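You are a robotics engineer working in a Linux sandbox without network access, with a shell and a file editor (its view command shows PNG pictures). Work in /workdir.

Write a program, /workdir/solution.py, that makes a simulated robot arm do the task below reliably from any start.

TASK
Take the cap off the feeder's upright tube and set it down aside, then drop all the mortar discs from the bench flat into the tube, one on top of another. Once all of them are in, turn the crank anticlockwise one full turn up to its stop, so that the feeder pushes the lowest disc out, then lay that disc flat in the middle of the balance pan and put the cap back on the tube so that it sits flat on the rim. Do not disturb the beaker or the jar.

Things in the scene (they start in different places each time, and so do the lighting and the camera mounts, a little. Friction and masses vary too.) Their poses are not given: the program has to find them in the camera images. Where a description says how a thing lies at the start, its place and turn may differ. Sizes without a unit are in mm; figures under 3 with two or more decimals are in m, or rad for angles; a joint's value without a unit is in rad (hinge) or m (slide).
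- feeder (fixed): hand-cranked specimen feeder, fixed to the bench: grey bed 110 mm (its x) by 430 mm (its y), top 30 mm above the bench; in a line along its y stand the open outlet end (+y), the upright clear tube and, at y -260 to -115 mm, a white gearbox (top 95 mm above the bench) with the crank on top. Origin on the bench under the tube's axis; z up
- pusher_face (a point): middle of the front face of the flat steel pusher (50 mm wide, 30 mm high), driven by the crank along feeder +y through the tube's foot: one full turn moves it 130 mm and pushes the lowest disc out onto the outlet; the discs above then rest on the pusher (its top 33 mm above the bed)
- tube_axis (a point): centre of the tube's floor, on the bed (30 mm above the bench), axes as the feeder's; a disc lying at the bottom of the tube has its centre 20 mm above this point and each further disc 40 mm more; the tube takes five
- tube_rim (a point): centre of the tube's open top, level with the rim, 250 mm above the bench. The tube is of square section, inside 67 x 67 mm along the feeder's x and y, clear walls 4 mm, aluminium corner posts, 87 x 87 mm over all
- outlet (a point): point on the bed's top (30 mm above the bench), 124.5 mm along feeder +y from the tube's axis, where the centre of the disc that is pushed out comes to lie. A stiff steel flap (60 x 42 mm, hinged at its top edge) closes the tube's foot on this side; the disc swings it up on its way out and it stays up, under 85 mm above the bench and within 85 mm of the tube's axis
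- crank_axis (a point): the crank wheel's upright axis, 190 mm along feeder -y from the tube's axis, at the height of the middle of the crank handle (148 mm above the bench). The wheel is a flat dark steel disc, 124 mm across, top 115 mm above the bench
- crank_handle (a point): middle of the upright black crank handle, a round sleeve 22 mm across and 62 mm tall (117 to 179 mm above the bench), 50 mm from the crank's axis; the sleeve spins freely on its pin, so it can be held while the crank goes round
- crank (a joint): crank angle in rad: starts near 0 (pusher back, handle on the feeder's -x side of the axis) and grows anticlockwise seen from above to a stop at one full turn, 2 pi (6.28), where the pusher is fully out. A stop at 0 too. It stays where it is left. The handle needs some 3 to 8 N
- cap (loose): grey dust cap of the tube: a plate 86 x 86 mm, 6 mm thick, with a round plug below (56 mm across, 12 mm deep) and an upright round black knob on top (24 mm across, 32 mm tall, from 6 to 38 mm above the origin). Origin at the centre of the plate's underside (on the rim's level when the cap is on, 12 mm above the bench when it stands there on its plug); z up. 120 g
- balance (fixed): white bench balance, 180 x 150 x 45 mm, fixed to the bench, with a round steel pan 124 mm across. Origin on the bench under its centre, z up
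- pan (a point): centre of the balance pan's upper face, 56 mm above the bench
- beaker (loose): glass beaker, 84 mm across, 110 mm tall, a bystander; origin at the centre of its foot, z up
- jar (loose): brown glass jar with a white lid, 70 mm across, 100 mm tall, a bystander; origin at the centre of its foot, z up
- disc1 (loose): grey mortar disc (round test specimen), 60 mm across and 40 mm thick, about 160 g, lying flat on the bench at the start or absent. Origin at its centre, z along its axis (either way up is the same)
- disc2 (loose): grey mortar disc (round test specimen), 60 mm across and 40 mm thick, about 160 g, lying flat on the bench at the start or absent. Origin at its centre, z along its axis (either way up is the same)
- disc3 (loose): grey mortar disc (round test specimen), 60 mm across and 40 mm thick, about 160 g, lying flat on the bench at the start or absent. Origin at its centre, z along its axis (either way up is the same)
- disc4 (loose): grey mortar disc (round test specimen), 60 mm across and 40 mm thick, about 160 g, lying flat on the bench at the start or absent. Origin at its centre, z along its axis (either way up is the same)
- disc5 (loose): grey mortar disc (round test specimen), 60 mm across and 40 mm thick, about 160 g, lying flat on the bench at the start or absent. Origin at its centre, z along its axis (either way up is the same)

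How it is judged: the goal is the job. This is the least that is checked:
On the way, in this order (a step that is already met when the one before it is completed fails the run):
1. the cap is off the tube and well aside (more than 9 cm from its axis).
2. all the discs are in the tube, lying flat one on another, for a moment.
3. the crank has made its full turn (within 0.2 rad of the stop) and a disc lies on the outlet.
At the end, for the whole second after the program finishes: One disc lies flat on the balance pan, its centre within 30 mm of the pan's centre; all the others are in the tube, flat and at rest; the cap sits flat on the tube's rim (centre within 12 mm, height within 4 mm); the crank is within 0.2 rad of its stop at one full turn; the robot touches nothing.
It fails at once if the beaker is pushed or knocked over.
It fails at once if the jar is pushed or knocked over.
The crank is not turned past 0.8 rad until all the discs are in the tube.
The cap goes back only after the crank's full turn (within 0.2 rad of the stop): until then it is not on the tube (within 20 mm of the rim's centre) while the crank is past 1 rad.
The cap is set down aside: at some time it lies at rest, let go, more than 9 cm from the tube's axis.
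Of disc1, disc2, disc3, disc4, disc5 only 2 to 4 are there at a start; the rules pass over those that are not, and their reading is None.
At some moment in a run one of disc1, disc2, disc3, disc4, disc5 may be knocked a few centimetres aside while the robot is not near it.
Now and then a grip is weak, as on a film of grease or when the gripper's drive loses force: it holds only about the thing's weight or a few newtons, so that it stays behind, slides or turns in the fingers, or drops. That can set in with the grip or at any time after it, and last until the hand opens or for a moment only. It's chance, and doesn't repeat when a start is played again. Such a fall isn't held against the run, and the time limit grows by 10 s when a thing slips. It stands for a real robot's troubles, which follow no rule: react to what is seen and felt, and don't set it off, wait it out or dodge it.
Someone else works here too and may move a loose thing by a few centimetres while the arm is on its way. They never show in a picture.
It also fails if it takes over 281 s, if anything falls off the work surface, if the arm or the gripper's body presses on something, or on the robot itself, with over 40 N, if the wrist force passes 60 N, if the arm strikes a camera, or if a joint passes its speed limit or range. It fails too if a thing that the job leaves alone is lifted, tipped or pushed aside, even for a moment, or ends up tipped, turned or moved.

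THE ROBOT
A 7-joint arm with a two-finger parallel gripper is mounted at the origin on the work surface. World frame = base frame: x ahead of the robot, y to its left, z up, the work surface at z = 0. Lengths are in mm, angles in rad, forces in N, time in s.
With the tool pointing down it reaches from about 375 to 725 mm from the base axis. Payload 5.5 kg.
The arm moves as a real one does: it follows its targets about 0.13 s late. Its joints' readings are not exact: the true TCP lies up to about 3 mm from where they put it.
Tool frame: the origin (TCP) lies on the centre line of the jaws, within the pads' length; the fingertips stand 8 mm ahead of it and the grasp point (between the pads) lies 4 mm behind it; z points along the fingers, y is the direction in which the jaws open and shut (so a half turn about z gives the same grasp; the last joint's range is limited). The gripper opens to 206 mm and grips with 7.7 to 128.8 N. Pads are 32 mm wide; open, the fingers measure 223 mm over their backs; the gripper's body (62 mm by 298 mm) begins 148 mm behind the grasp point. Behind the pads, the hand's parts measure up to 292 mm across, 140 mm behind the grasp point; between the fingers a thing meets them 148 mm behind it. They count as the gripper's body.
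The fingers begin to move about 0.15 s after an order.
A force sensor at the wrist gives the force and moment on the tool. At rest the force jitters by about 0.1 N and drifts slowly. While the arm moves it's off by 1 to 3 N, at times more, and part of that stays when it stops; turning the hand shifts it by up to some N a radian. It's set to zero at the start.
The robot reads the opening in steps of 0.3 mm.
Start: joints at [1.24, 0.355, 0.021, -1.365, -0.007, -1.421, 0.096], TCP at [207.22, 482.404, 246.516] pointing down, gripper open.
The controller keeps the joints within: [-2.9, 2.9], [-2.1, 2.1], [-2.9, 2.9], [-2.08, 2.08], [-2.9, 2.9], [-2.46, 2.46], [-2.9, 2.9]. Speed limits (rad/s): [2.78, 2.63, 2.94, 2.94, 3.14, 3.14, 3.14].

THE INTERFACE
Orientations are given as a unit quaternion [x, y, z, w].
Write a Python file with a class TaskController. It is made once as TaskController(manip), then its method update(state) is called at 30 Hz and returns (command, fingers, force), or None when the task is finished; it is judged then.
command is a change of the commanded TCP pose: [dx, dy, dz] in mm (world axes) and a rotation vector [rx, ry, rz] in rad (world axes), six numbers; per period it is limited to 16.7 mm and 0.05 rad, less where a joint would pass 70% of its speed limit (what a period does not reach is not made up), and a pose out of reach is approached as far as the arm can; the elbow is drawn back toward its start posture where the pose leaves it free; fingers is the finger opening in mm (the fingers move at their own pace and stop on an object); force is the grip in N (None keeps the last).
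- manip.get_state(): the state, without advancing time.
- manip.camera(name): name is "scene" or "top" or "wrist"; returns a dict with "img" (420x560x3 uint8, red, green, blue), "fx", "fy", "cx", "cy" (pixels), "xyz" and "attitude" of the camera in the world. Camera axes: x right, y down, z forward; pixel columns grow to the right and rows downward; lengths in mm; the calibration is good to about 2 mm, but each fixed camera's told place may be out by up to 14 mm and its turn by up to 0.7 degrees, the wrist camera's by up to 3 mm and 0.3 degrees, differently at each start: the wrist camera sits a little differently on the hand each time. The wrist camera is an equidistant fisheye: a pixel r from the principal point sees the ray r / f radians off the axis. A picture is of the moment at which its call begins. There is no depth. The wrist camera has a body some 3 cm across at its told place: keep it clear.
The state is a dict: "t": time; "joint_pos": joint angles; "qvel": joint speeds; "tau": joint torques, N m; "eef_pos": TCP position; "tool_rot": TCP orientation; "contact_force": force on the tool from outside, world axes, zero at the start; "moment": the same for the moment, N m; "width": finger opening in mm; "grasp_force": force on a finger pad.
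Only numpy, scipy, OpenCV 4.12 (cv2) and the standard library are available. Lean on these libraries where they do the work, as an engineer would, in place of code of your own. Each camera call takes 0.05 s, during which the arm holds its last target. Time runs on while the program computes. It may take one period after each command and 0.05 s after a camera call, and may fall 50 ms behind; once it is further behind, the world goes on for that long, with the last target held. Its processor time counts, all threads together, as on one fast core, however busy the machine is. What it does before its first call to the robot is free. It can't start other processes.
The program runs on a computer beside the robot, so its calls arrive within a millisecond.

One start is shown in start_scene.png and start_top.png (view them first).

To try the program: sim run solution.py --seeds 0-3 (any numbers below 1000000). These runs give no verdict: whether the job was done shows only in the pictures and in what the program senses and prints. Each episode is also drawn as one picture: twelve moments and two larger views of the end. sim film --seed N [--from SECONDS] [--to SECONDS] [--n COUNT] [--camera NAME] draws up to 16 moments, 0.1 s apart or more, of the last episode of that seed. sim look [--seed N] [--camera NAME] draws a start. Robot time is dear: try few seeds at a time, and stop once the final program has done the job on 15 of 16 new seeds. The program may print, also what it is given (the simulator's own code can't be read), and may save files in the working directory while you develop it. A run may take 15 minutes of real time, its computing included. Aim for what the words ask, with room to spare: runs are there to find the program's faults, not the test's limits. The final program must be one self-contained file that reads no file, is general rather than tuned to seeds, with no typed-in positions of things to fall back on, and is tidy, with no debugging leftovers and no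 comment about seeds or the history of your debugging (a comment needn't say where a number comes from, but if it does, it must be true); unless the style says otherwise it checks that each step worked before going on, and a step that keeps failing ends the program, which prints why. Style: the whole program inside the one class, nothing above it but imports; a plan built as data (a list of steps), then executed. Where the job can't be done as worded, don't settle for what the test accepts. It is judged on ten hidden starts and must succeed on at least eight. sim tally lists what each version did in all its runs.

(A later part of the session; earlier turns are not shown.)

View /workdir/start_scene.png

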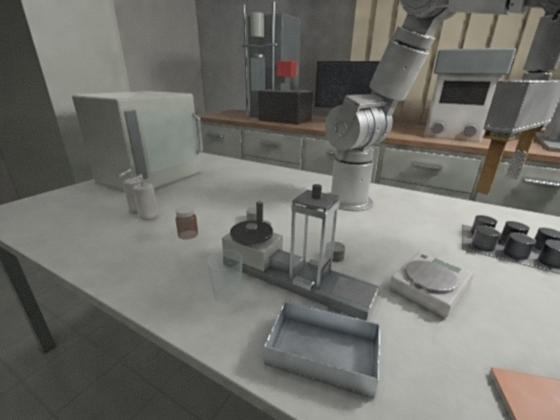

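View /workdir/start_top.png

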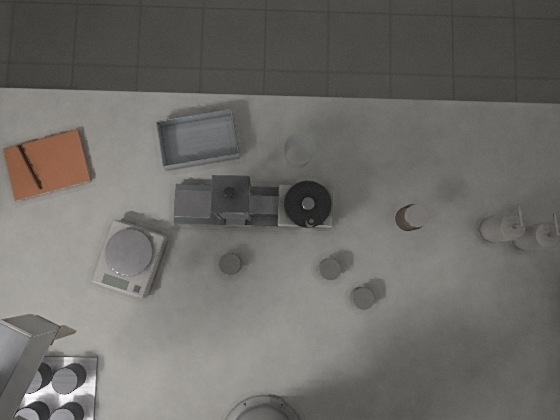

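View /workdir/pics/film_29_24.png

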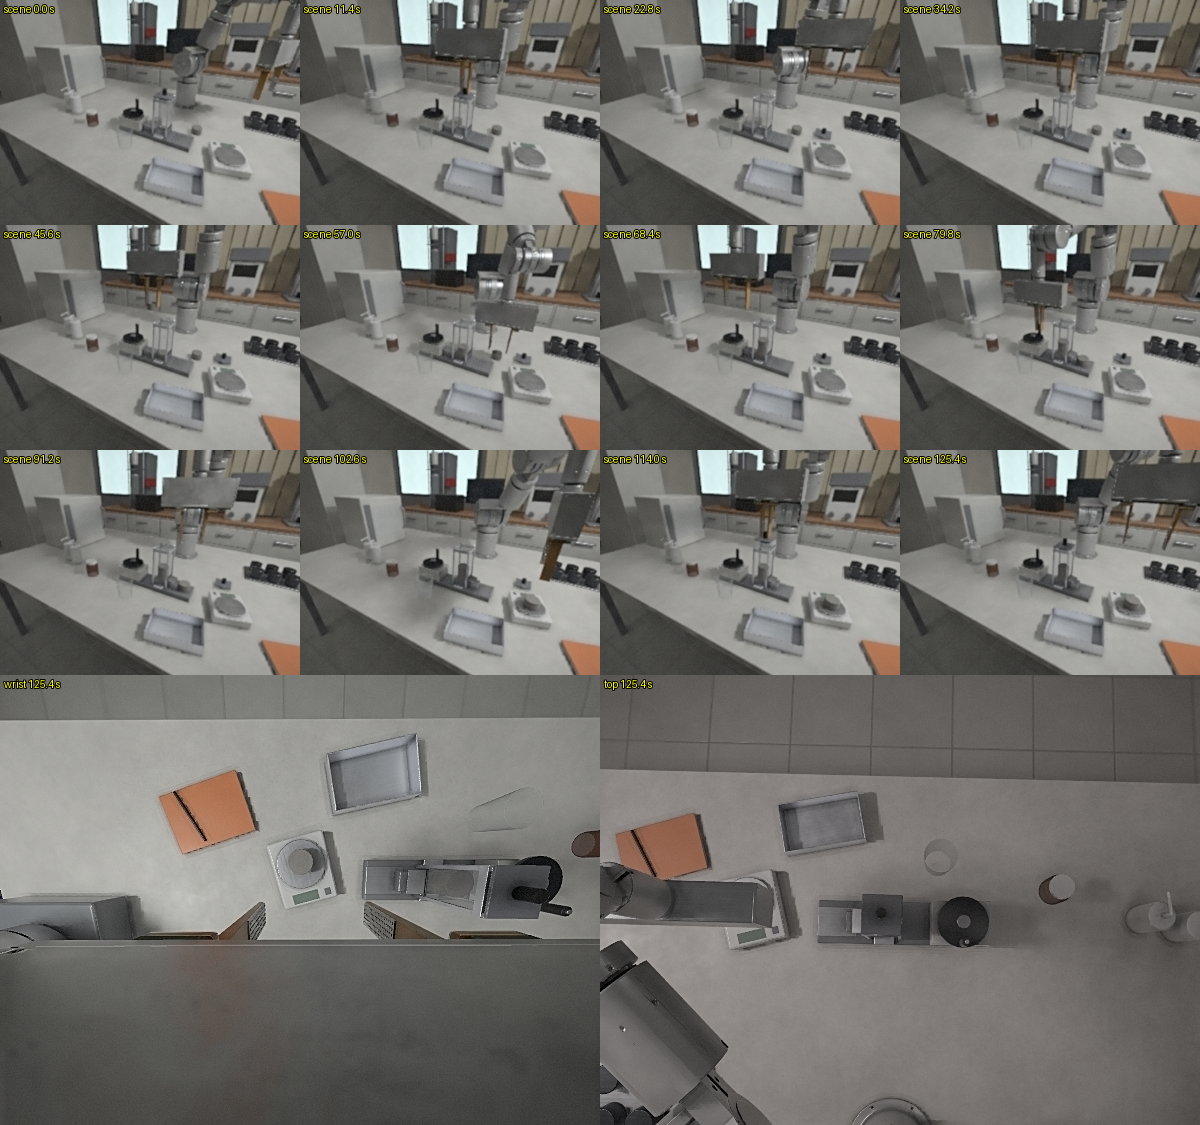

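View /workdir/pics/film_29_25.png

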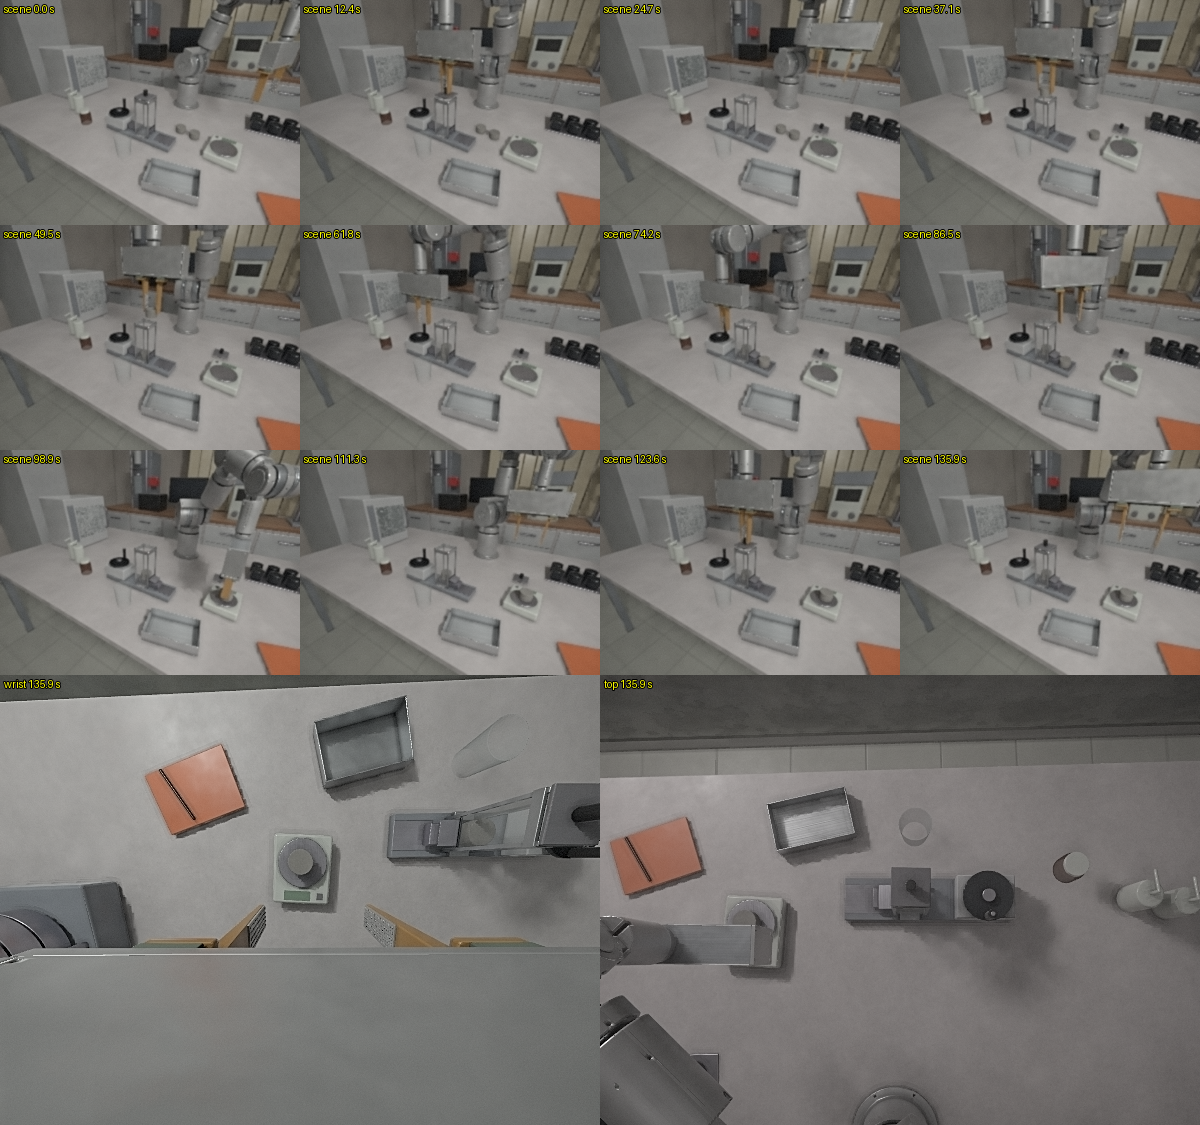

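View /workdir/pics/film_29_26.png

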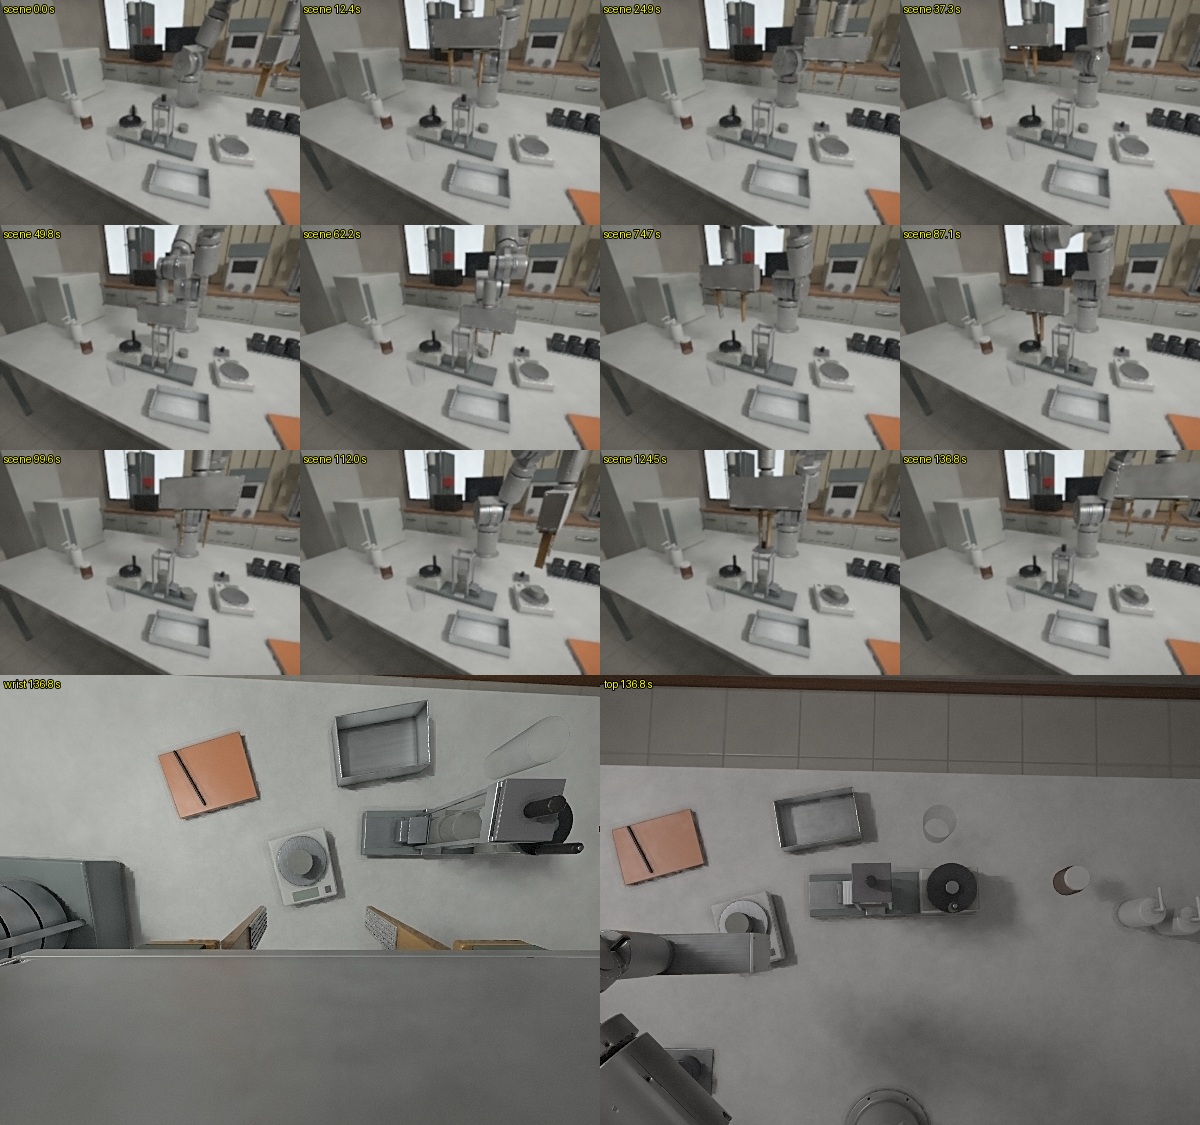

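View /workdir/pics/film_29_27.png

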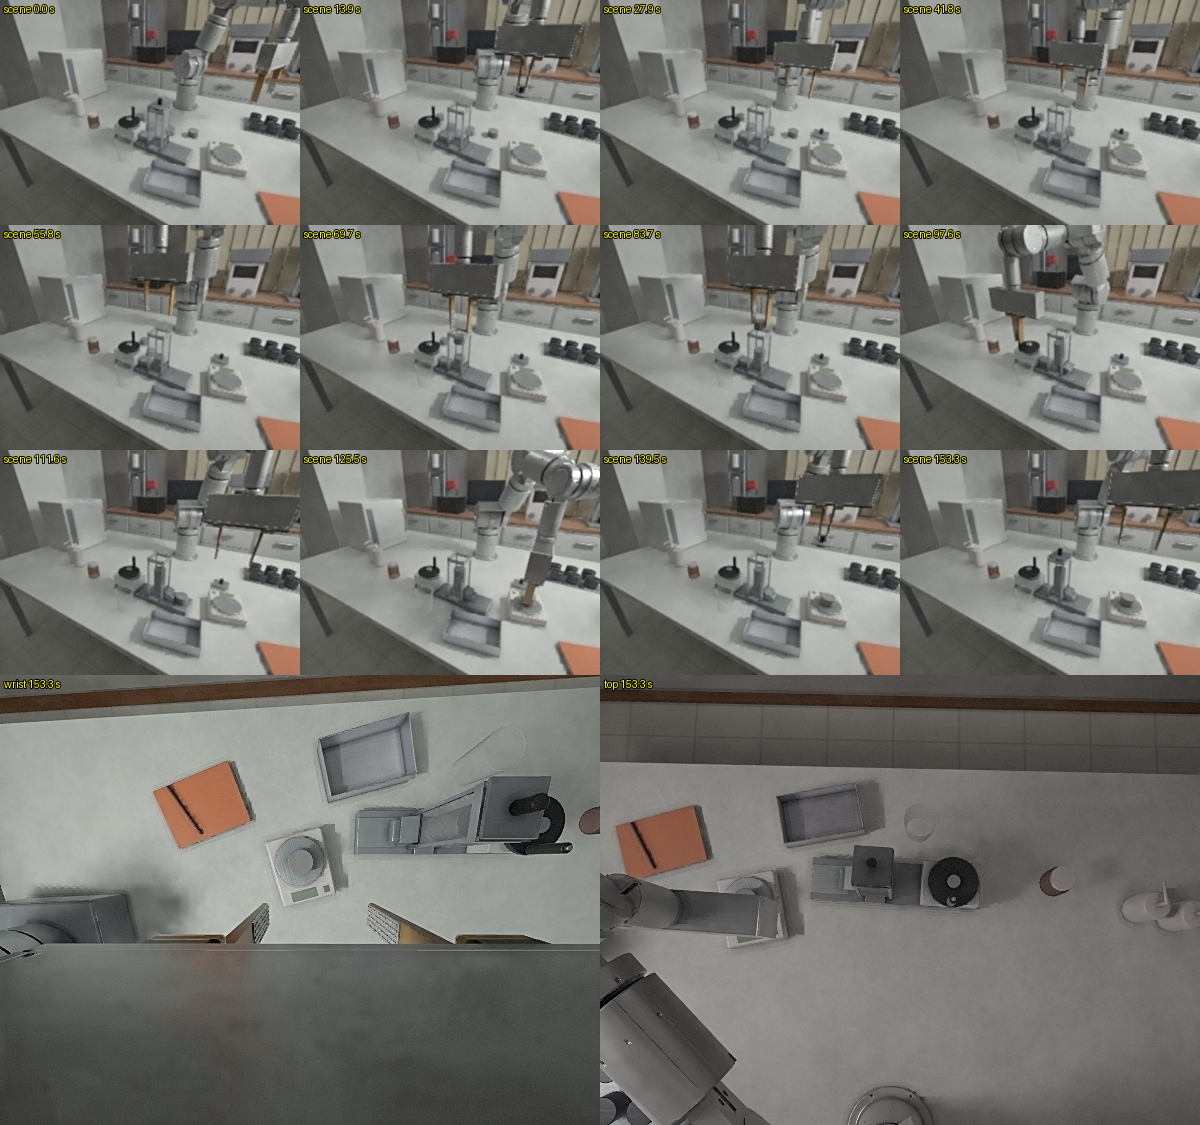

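```bash
cd /workdir && sim run solution.py --seeds 28-31
```

```text
seed 28: ran (131.73 s, 5.15 s of it while the program computed)
  peaks (forces smoothed over 0.04 s; joint_speed as a share of its limit): {'wrist_N': 26.27, 'joint_speed': 0.37}; upsets: ['disc2 knocked at 32.2 s']
  printed:
    The job is done.
seed 29: ran (120.97 s, 4.76 s of it while the program computed)
  peaks (forces smoothed over 0.04 s; joint_speed as a share of its limit): {'wrist_N': 23.5, 'joint_speed': 0.4}; upsets: ['disc2 knocked at 23.6 s']
  printed:
    The job is done.
seed 30: ran (128.61 s, 5.01 s of it while the program computed)
  peaks (forces smoothed over 0.04 s; joint_speed as a share of its limit): {'wrist_N': 23.27, 'joint_speed': 0.43}
  printed:
    The job is done.
seed 31: ran (144.72 s, 4.4 s of it while the program computed)
  peaks (forces smoothed over 0.04 s; joint_speed as a share of its limit): {'wrist_N': 29.2, 'joint_speed': 0.46}; upsets: ['disc1 was moved 18 mm at 16.9 s', 'disc5 knocked at 36.8 s']
  printed:
    The job is done.
seed 28 drawn, picture: /workdir/pics/film_33_28.png
seed 29 drawn, picture: /workdir/pics/film_33_29.png
seed 30 drawn, picture: /workdir/pics/film_33_30.png
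seed 31 drawn, picture: /workdir/pics/film_33_31.png
4 run
```

View /workdir/pics/film_33_28.png

View /workdir/pics/film_33_29.png

View /workdir/pics/film_33_30.png

View /workdir/pics/film_33_31.png

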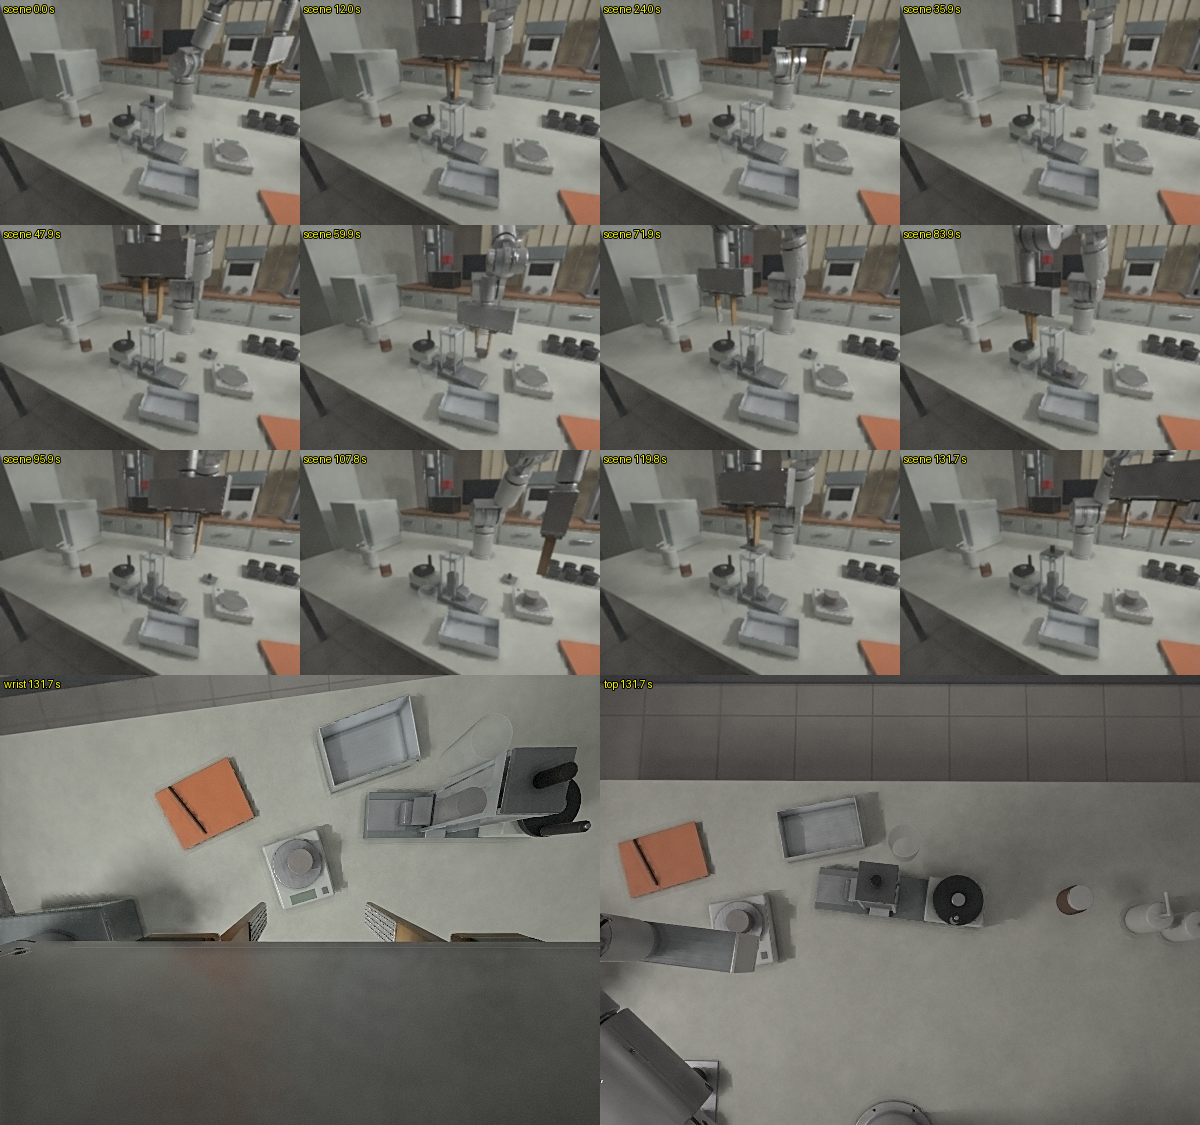

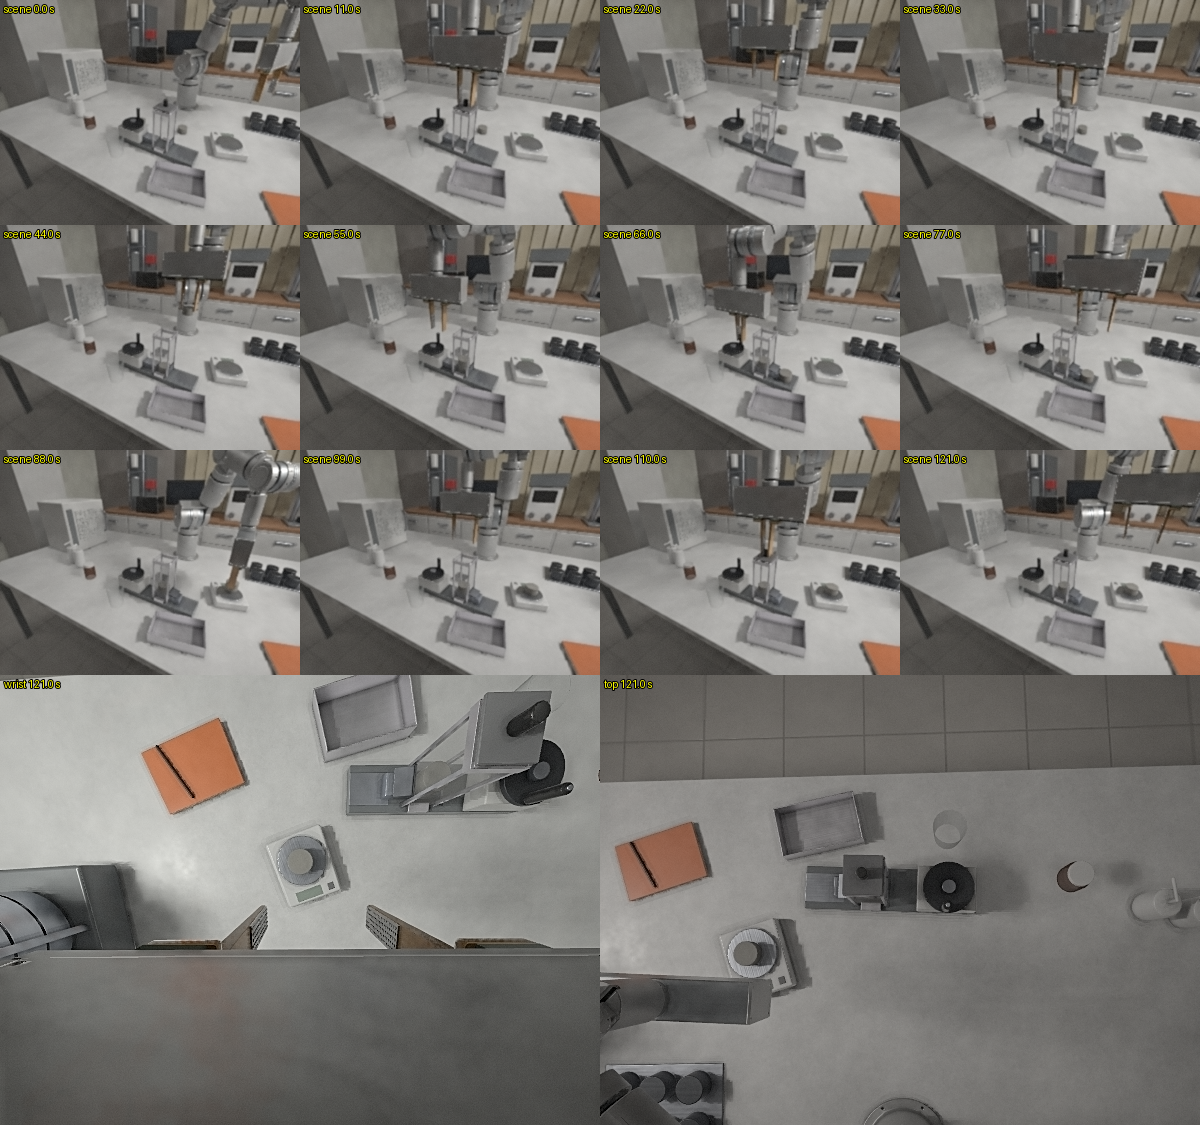

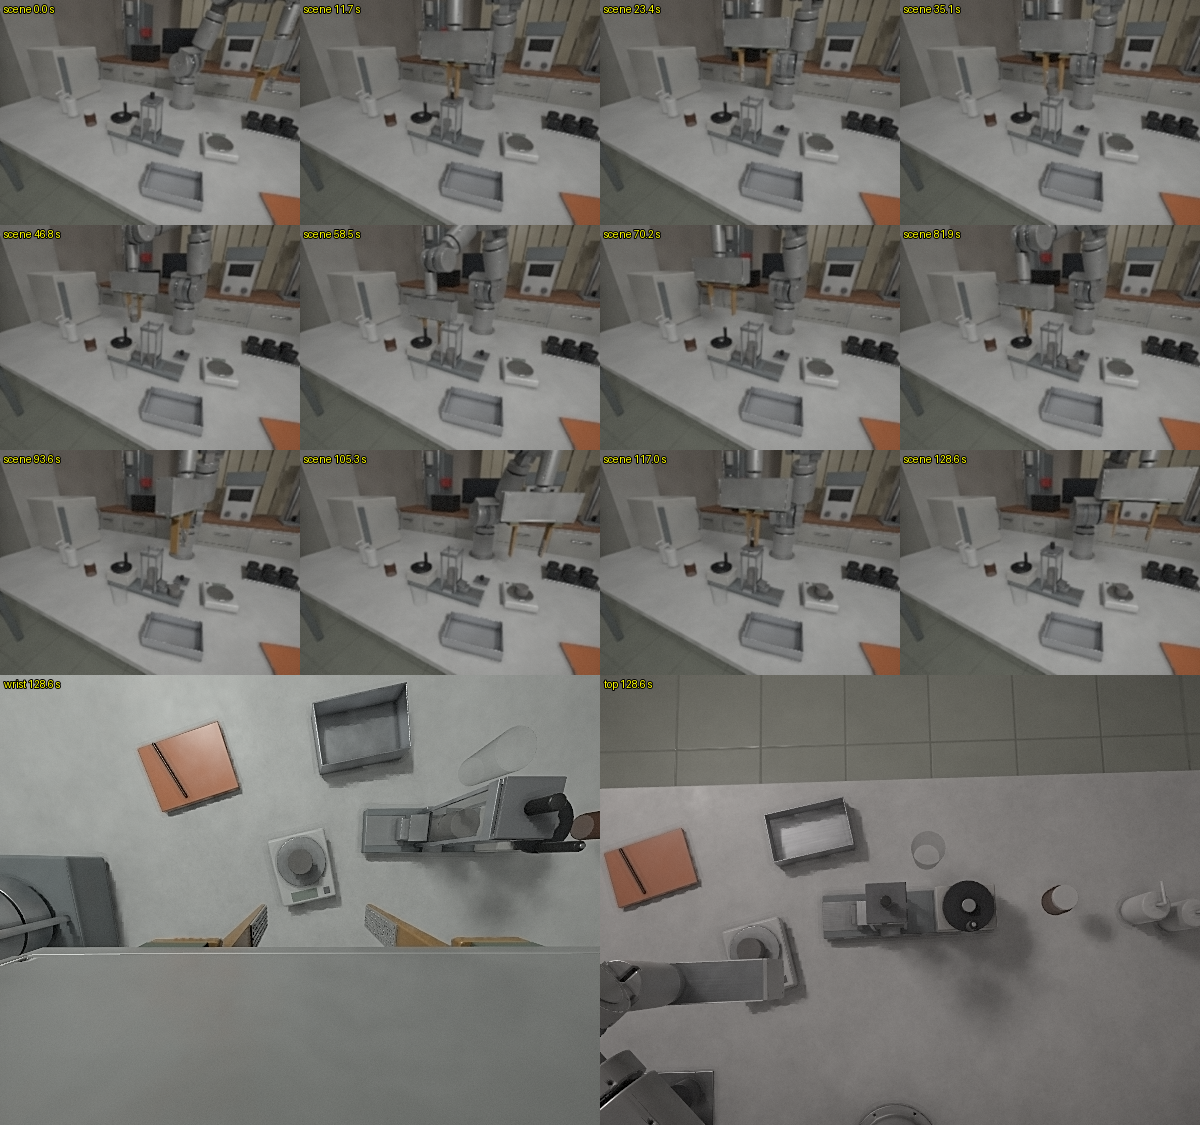

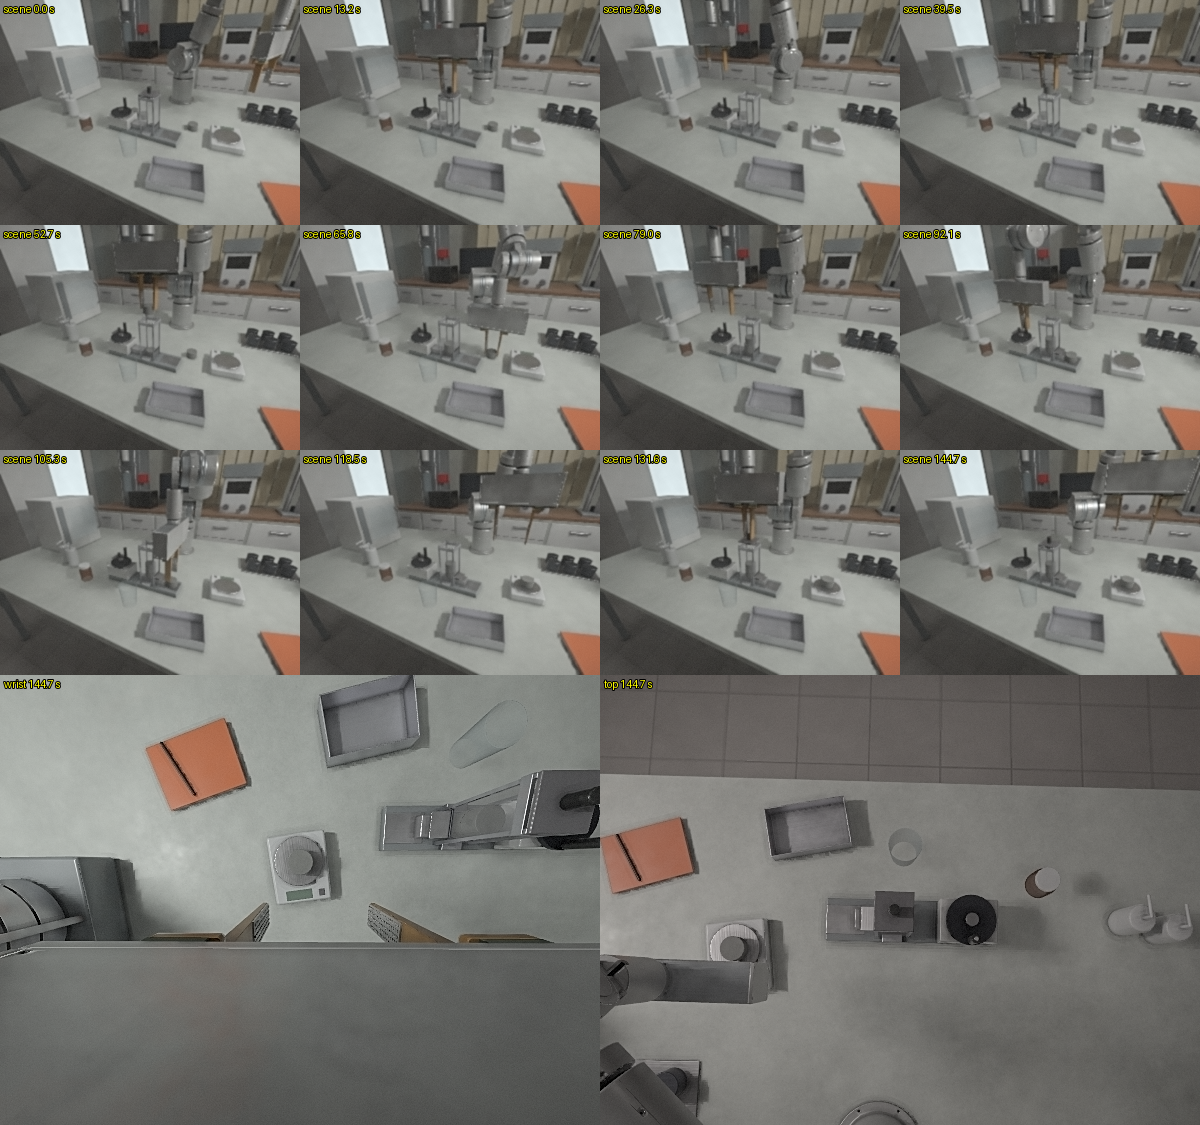

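```bash
cd /workdir && sim run solution.py --seeds 32-35; sim tally | tail -3
```

```text
seed 32: ran (136.58 s, 4.37 s of it while the program computed)
  peaks (forces smoothed over 0.04 s; joint_speed as a share of its limit): {'wrist_N': 22.95, 'joint_speed': 0.41}; upsets: ['disc4 knocked at 23.8 s']
  printed:
    The job is done.
seed 33: ran (148.03 s, 4.83 s of it while the program computed)
  peaks (forces smoothed over 0.04 s; joint_speed as a share of its limit): {'wrist_N': 24.01, 'joint_speed': 0.37}; upsets: ['disc1 was moved 18 mm at 45.8 s', 'disc1 knocked at 58.9 s']
  printed:
    The job is done.
seed 34: ran (154.89 s, 7.66 s of it while the program computed)
  peaks (forces smoothed over 0.04 s; joint_speed as a share of its limit): {'wrist_N': 24.32, 'joint_speed': 0.39}
  printed:
    23 s, set the cap aside: the cap is not standing aside
    36 s, set the cap aside: the cap is not standing aside
    The job is done.
seed 35: ran (142.82 s, 4.92 s of it while the program computed)
  peaks (forces smoothed over 0.04 s; joint_speed as a share of its limit): {'wrist_N': 24.27, 'joint_speed': 0.36}; upsets: ['disc1 was moved 22 mm at 26.6 s']
  printed:
    The job is done.
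seed 32 drawn, picture: /workdir/pics/film_37_32.png
seed 33 drawn, picture: /workdir/pics/film_37_33.png
seed 34 drawn, picture: /workdir/pics/film_37_34.png
seed 35 drawn, picture: /workdir/pics/film_37_35.png
4 run
version 16, dev.py: 1 runs, on seeds 1; peak wrist force 25 N, highest fall 151 mm, largest shift of a thing to be left alone 0 mm
version 17, dev.py: 1 runs, on seeds 5; peak wrist force 24 N, highest fall 166 mm, largest shift of a thing to be left alone 0 mm
version 18, solution.py as it stands: 16 runs, on seeds 20-35; peak wrist force 29 N, highest fall 167 mm, largest shift of a thing to be left alone 0 mm
```

View /workdir/pics/film_37_32.png

View /workdir/pics/film_37_33.png

View /workdir/pics/film_37_34.png

View /workdir/pics/film_37_35.png

```bash
cd /workdir && sim film --seed 34 --from 16 --to 48 --n 16 --camera wrist
```

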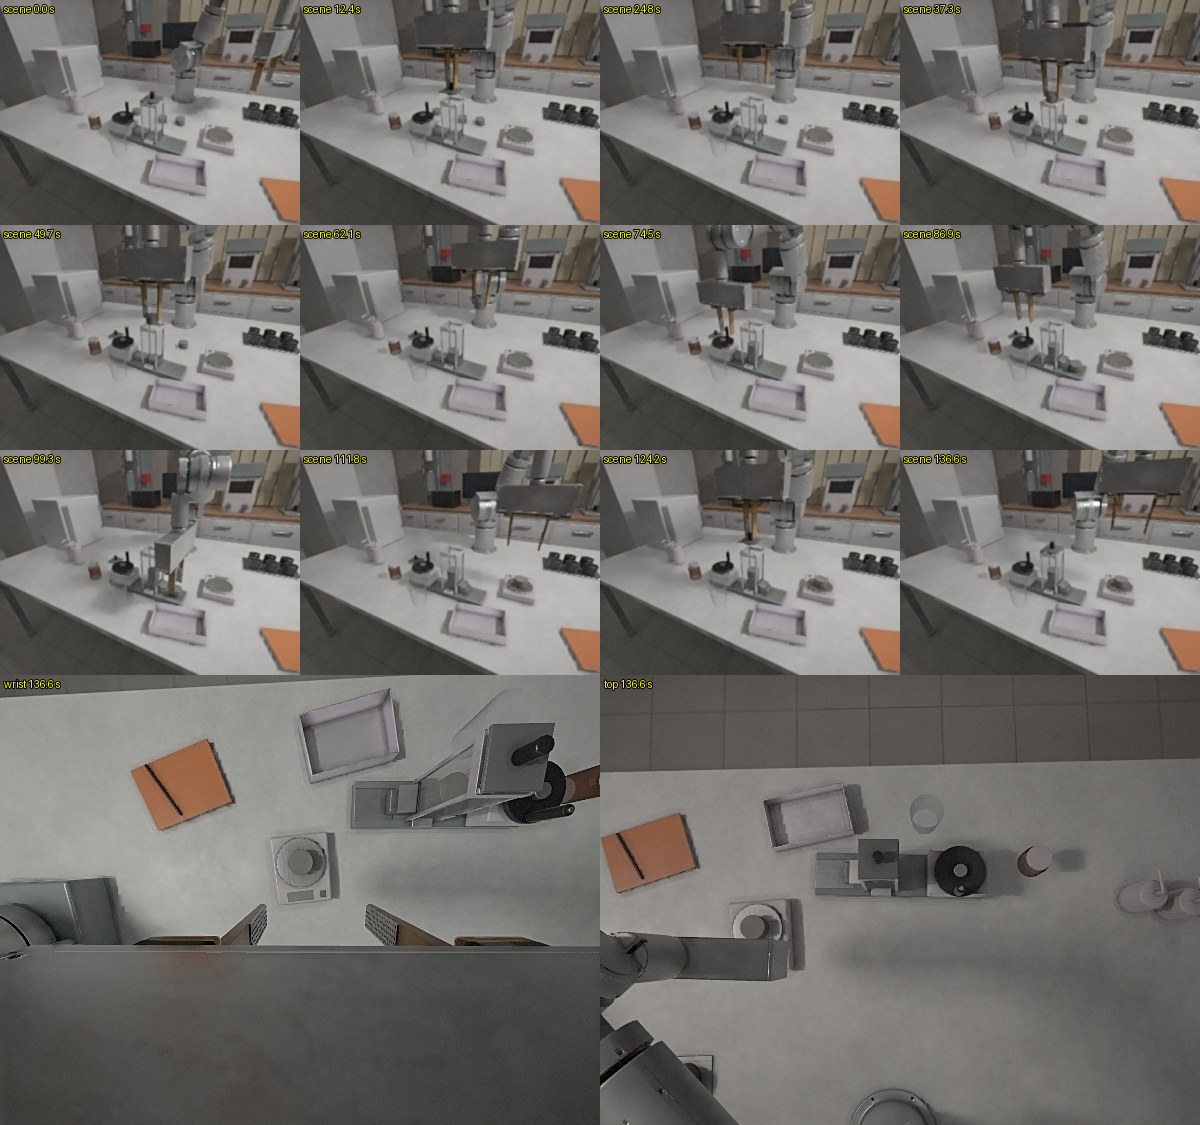

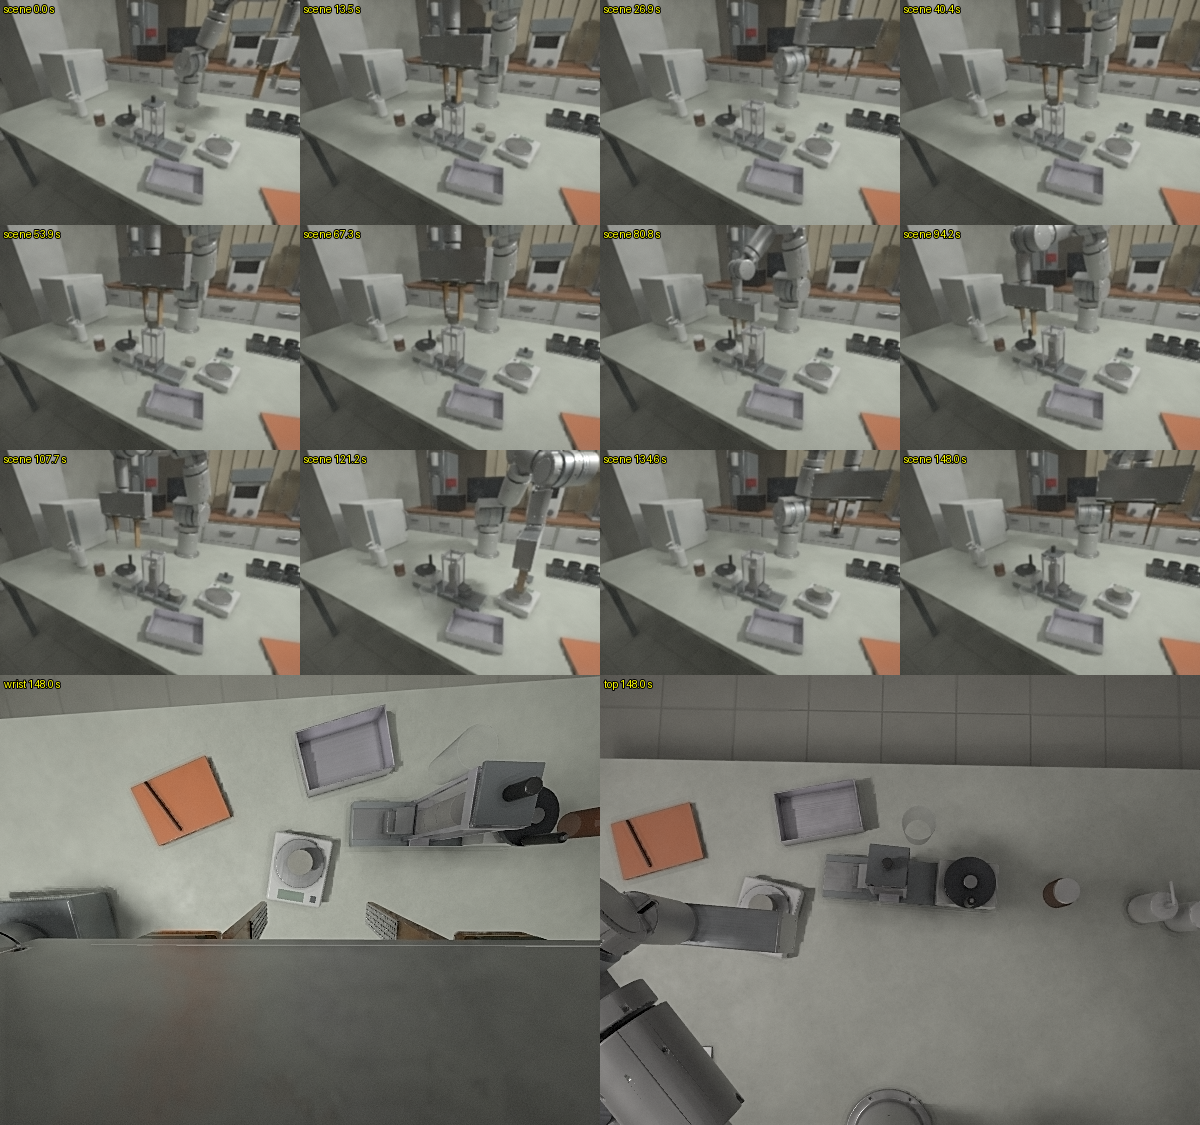

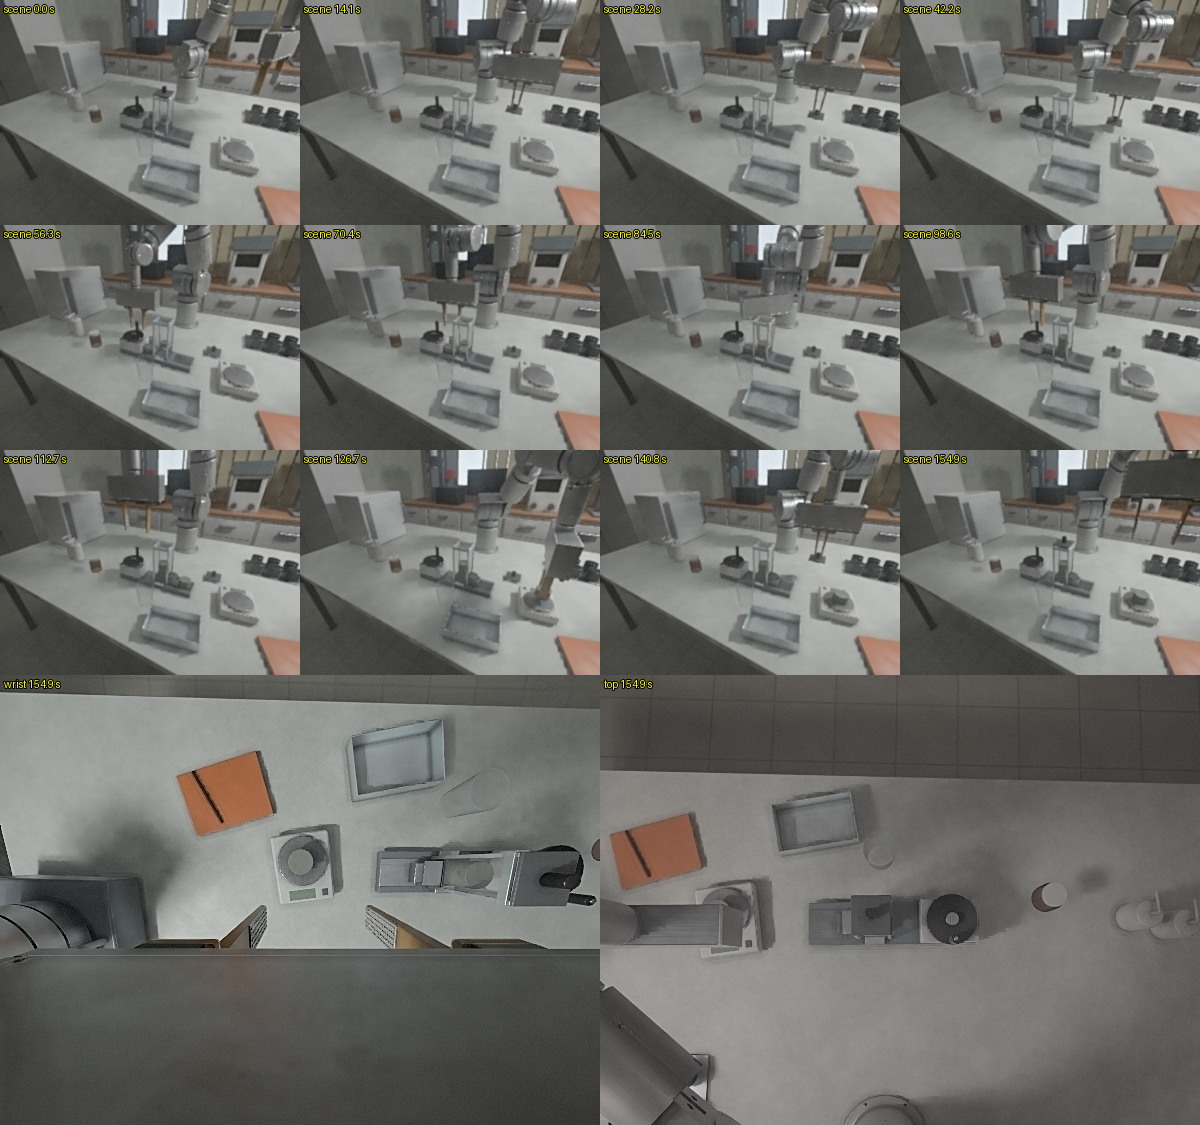

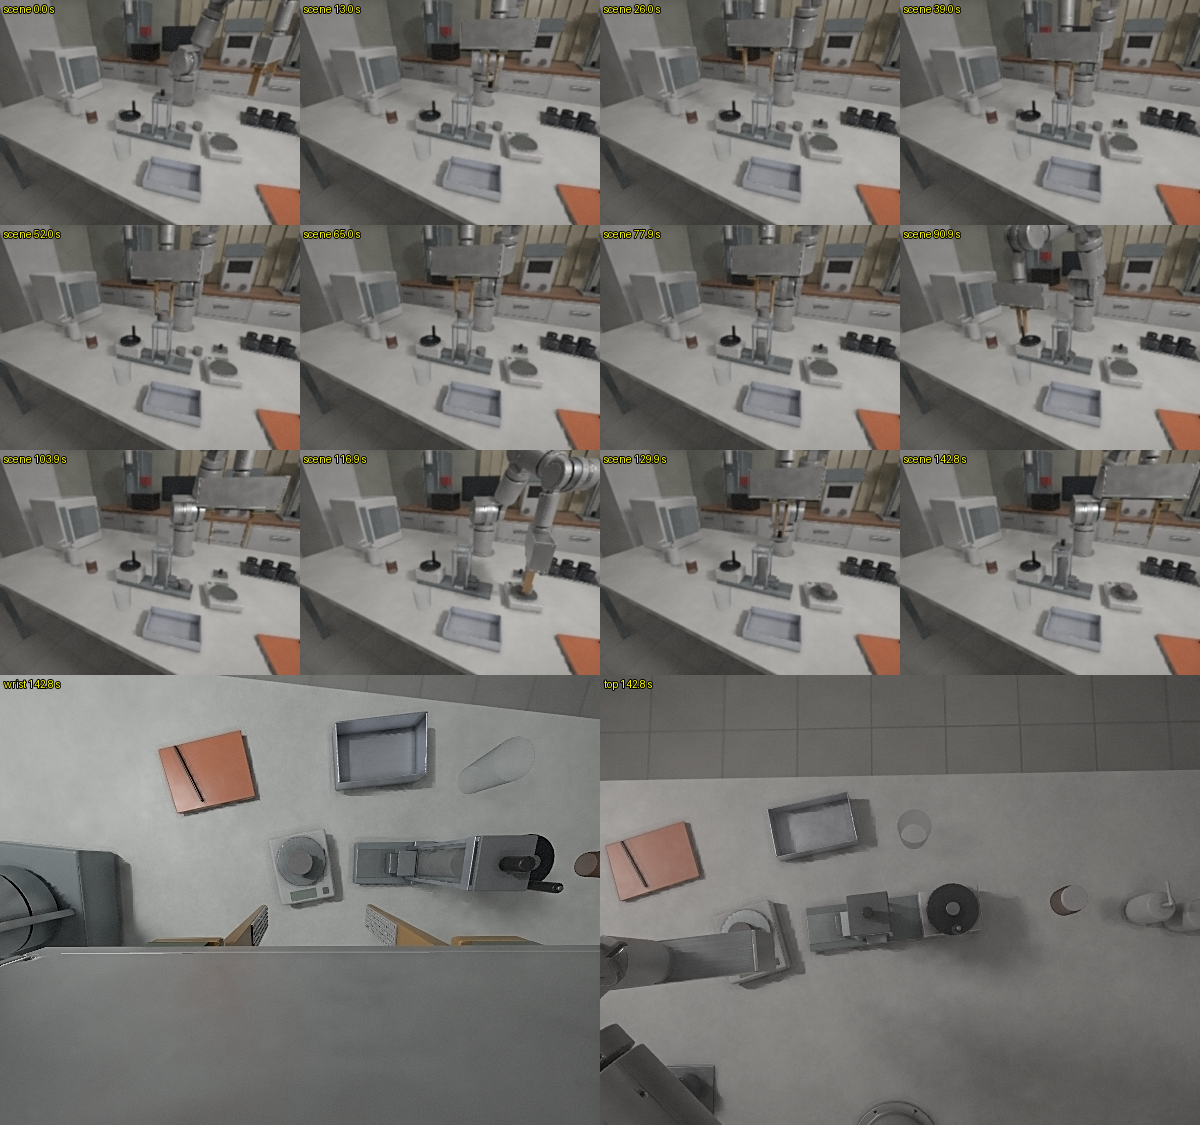

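```text
picture: /workdir/pics/part_0_34.png
```

View /workdir/pics/part_0_34.png

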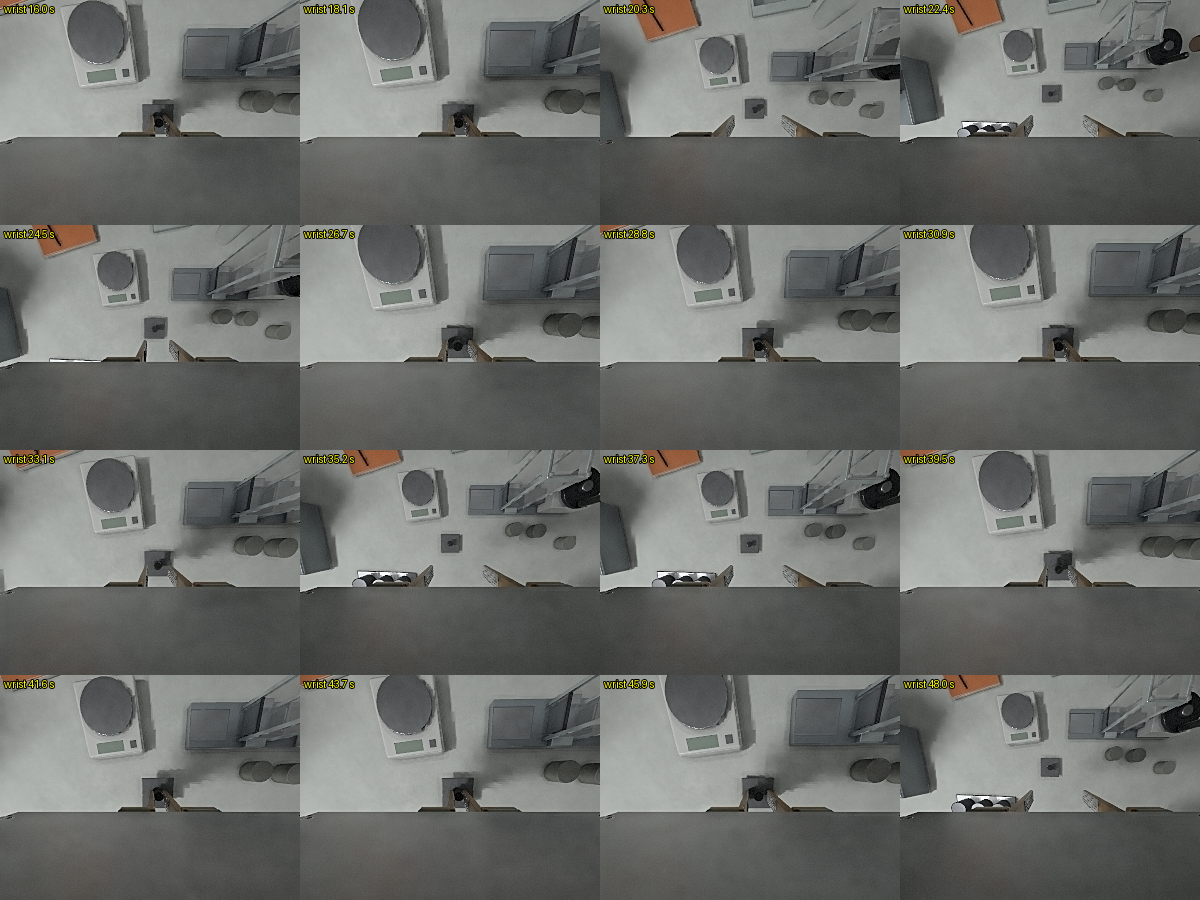

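```bash
cd /workdir && grep -n -i -E "seed|debug|open\(|imwrite|pickle|TODO" solution.py; grep -n "print(" solution.py; grep -n -E "^[^ ]" solution.py; sim tally | tail -1; sim film --seed 25 --from 107 --to 112 --n 12 --camera wrist
```

```text
86:                print("The job is done.")
117:                print(f"{self.state['t']:.0f} s, {step.name}: {trouble}")
119:                print(f"Giving up: could not {step.name} ({trouble}).")
516:                print(f"While freeing the hand: {setback}")
1:import itertools
2:from collections import namedtuple
3:from functools import partial
5:import cv2
6:import numpy as np
7:from scipy.ndimage import map_coordinates, maximum_filter
8:from scipy.optimize import least_squares
9:from scipy.spatial import cKDTree
10:from scipy.spatial.transform import Rotation
11:from scipy.stats import trim_mean
14:class TaskController:
version 18, solution.py as it stands: 16 runs, on seeds 20-35; peak wrist force 29 N, highest fall 167 mm, largest shift of a thing to be left alone 0 mm
picture: /workdir/pics/part_1_25.png
```

View /workdir/pics/part_1_25.png

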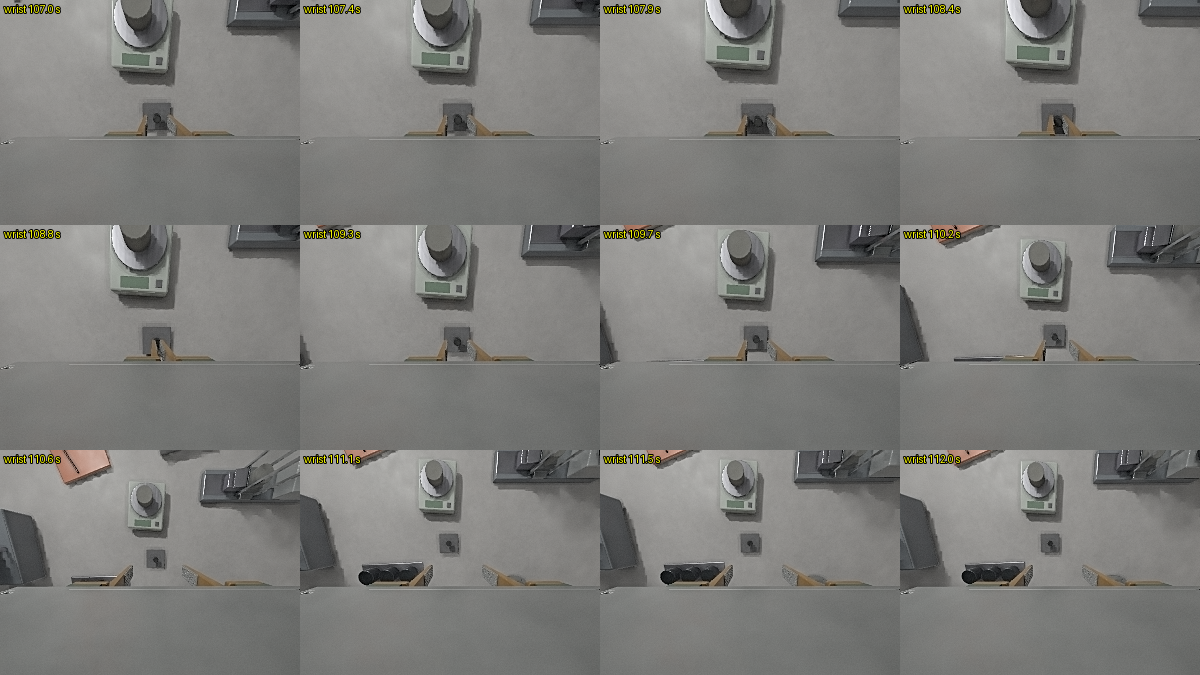

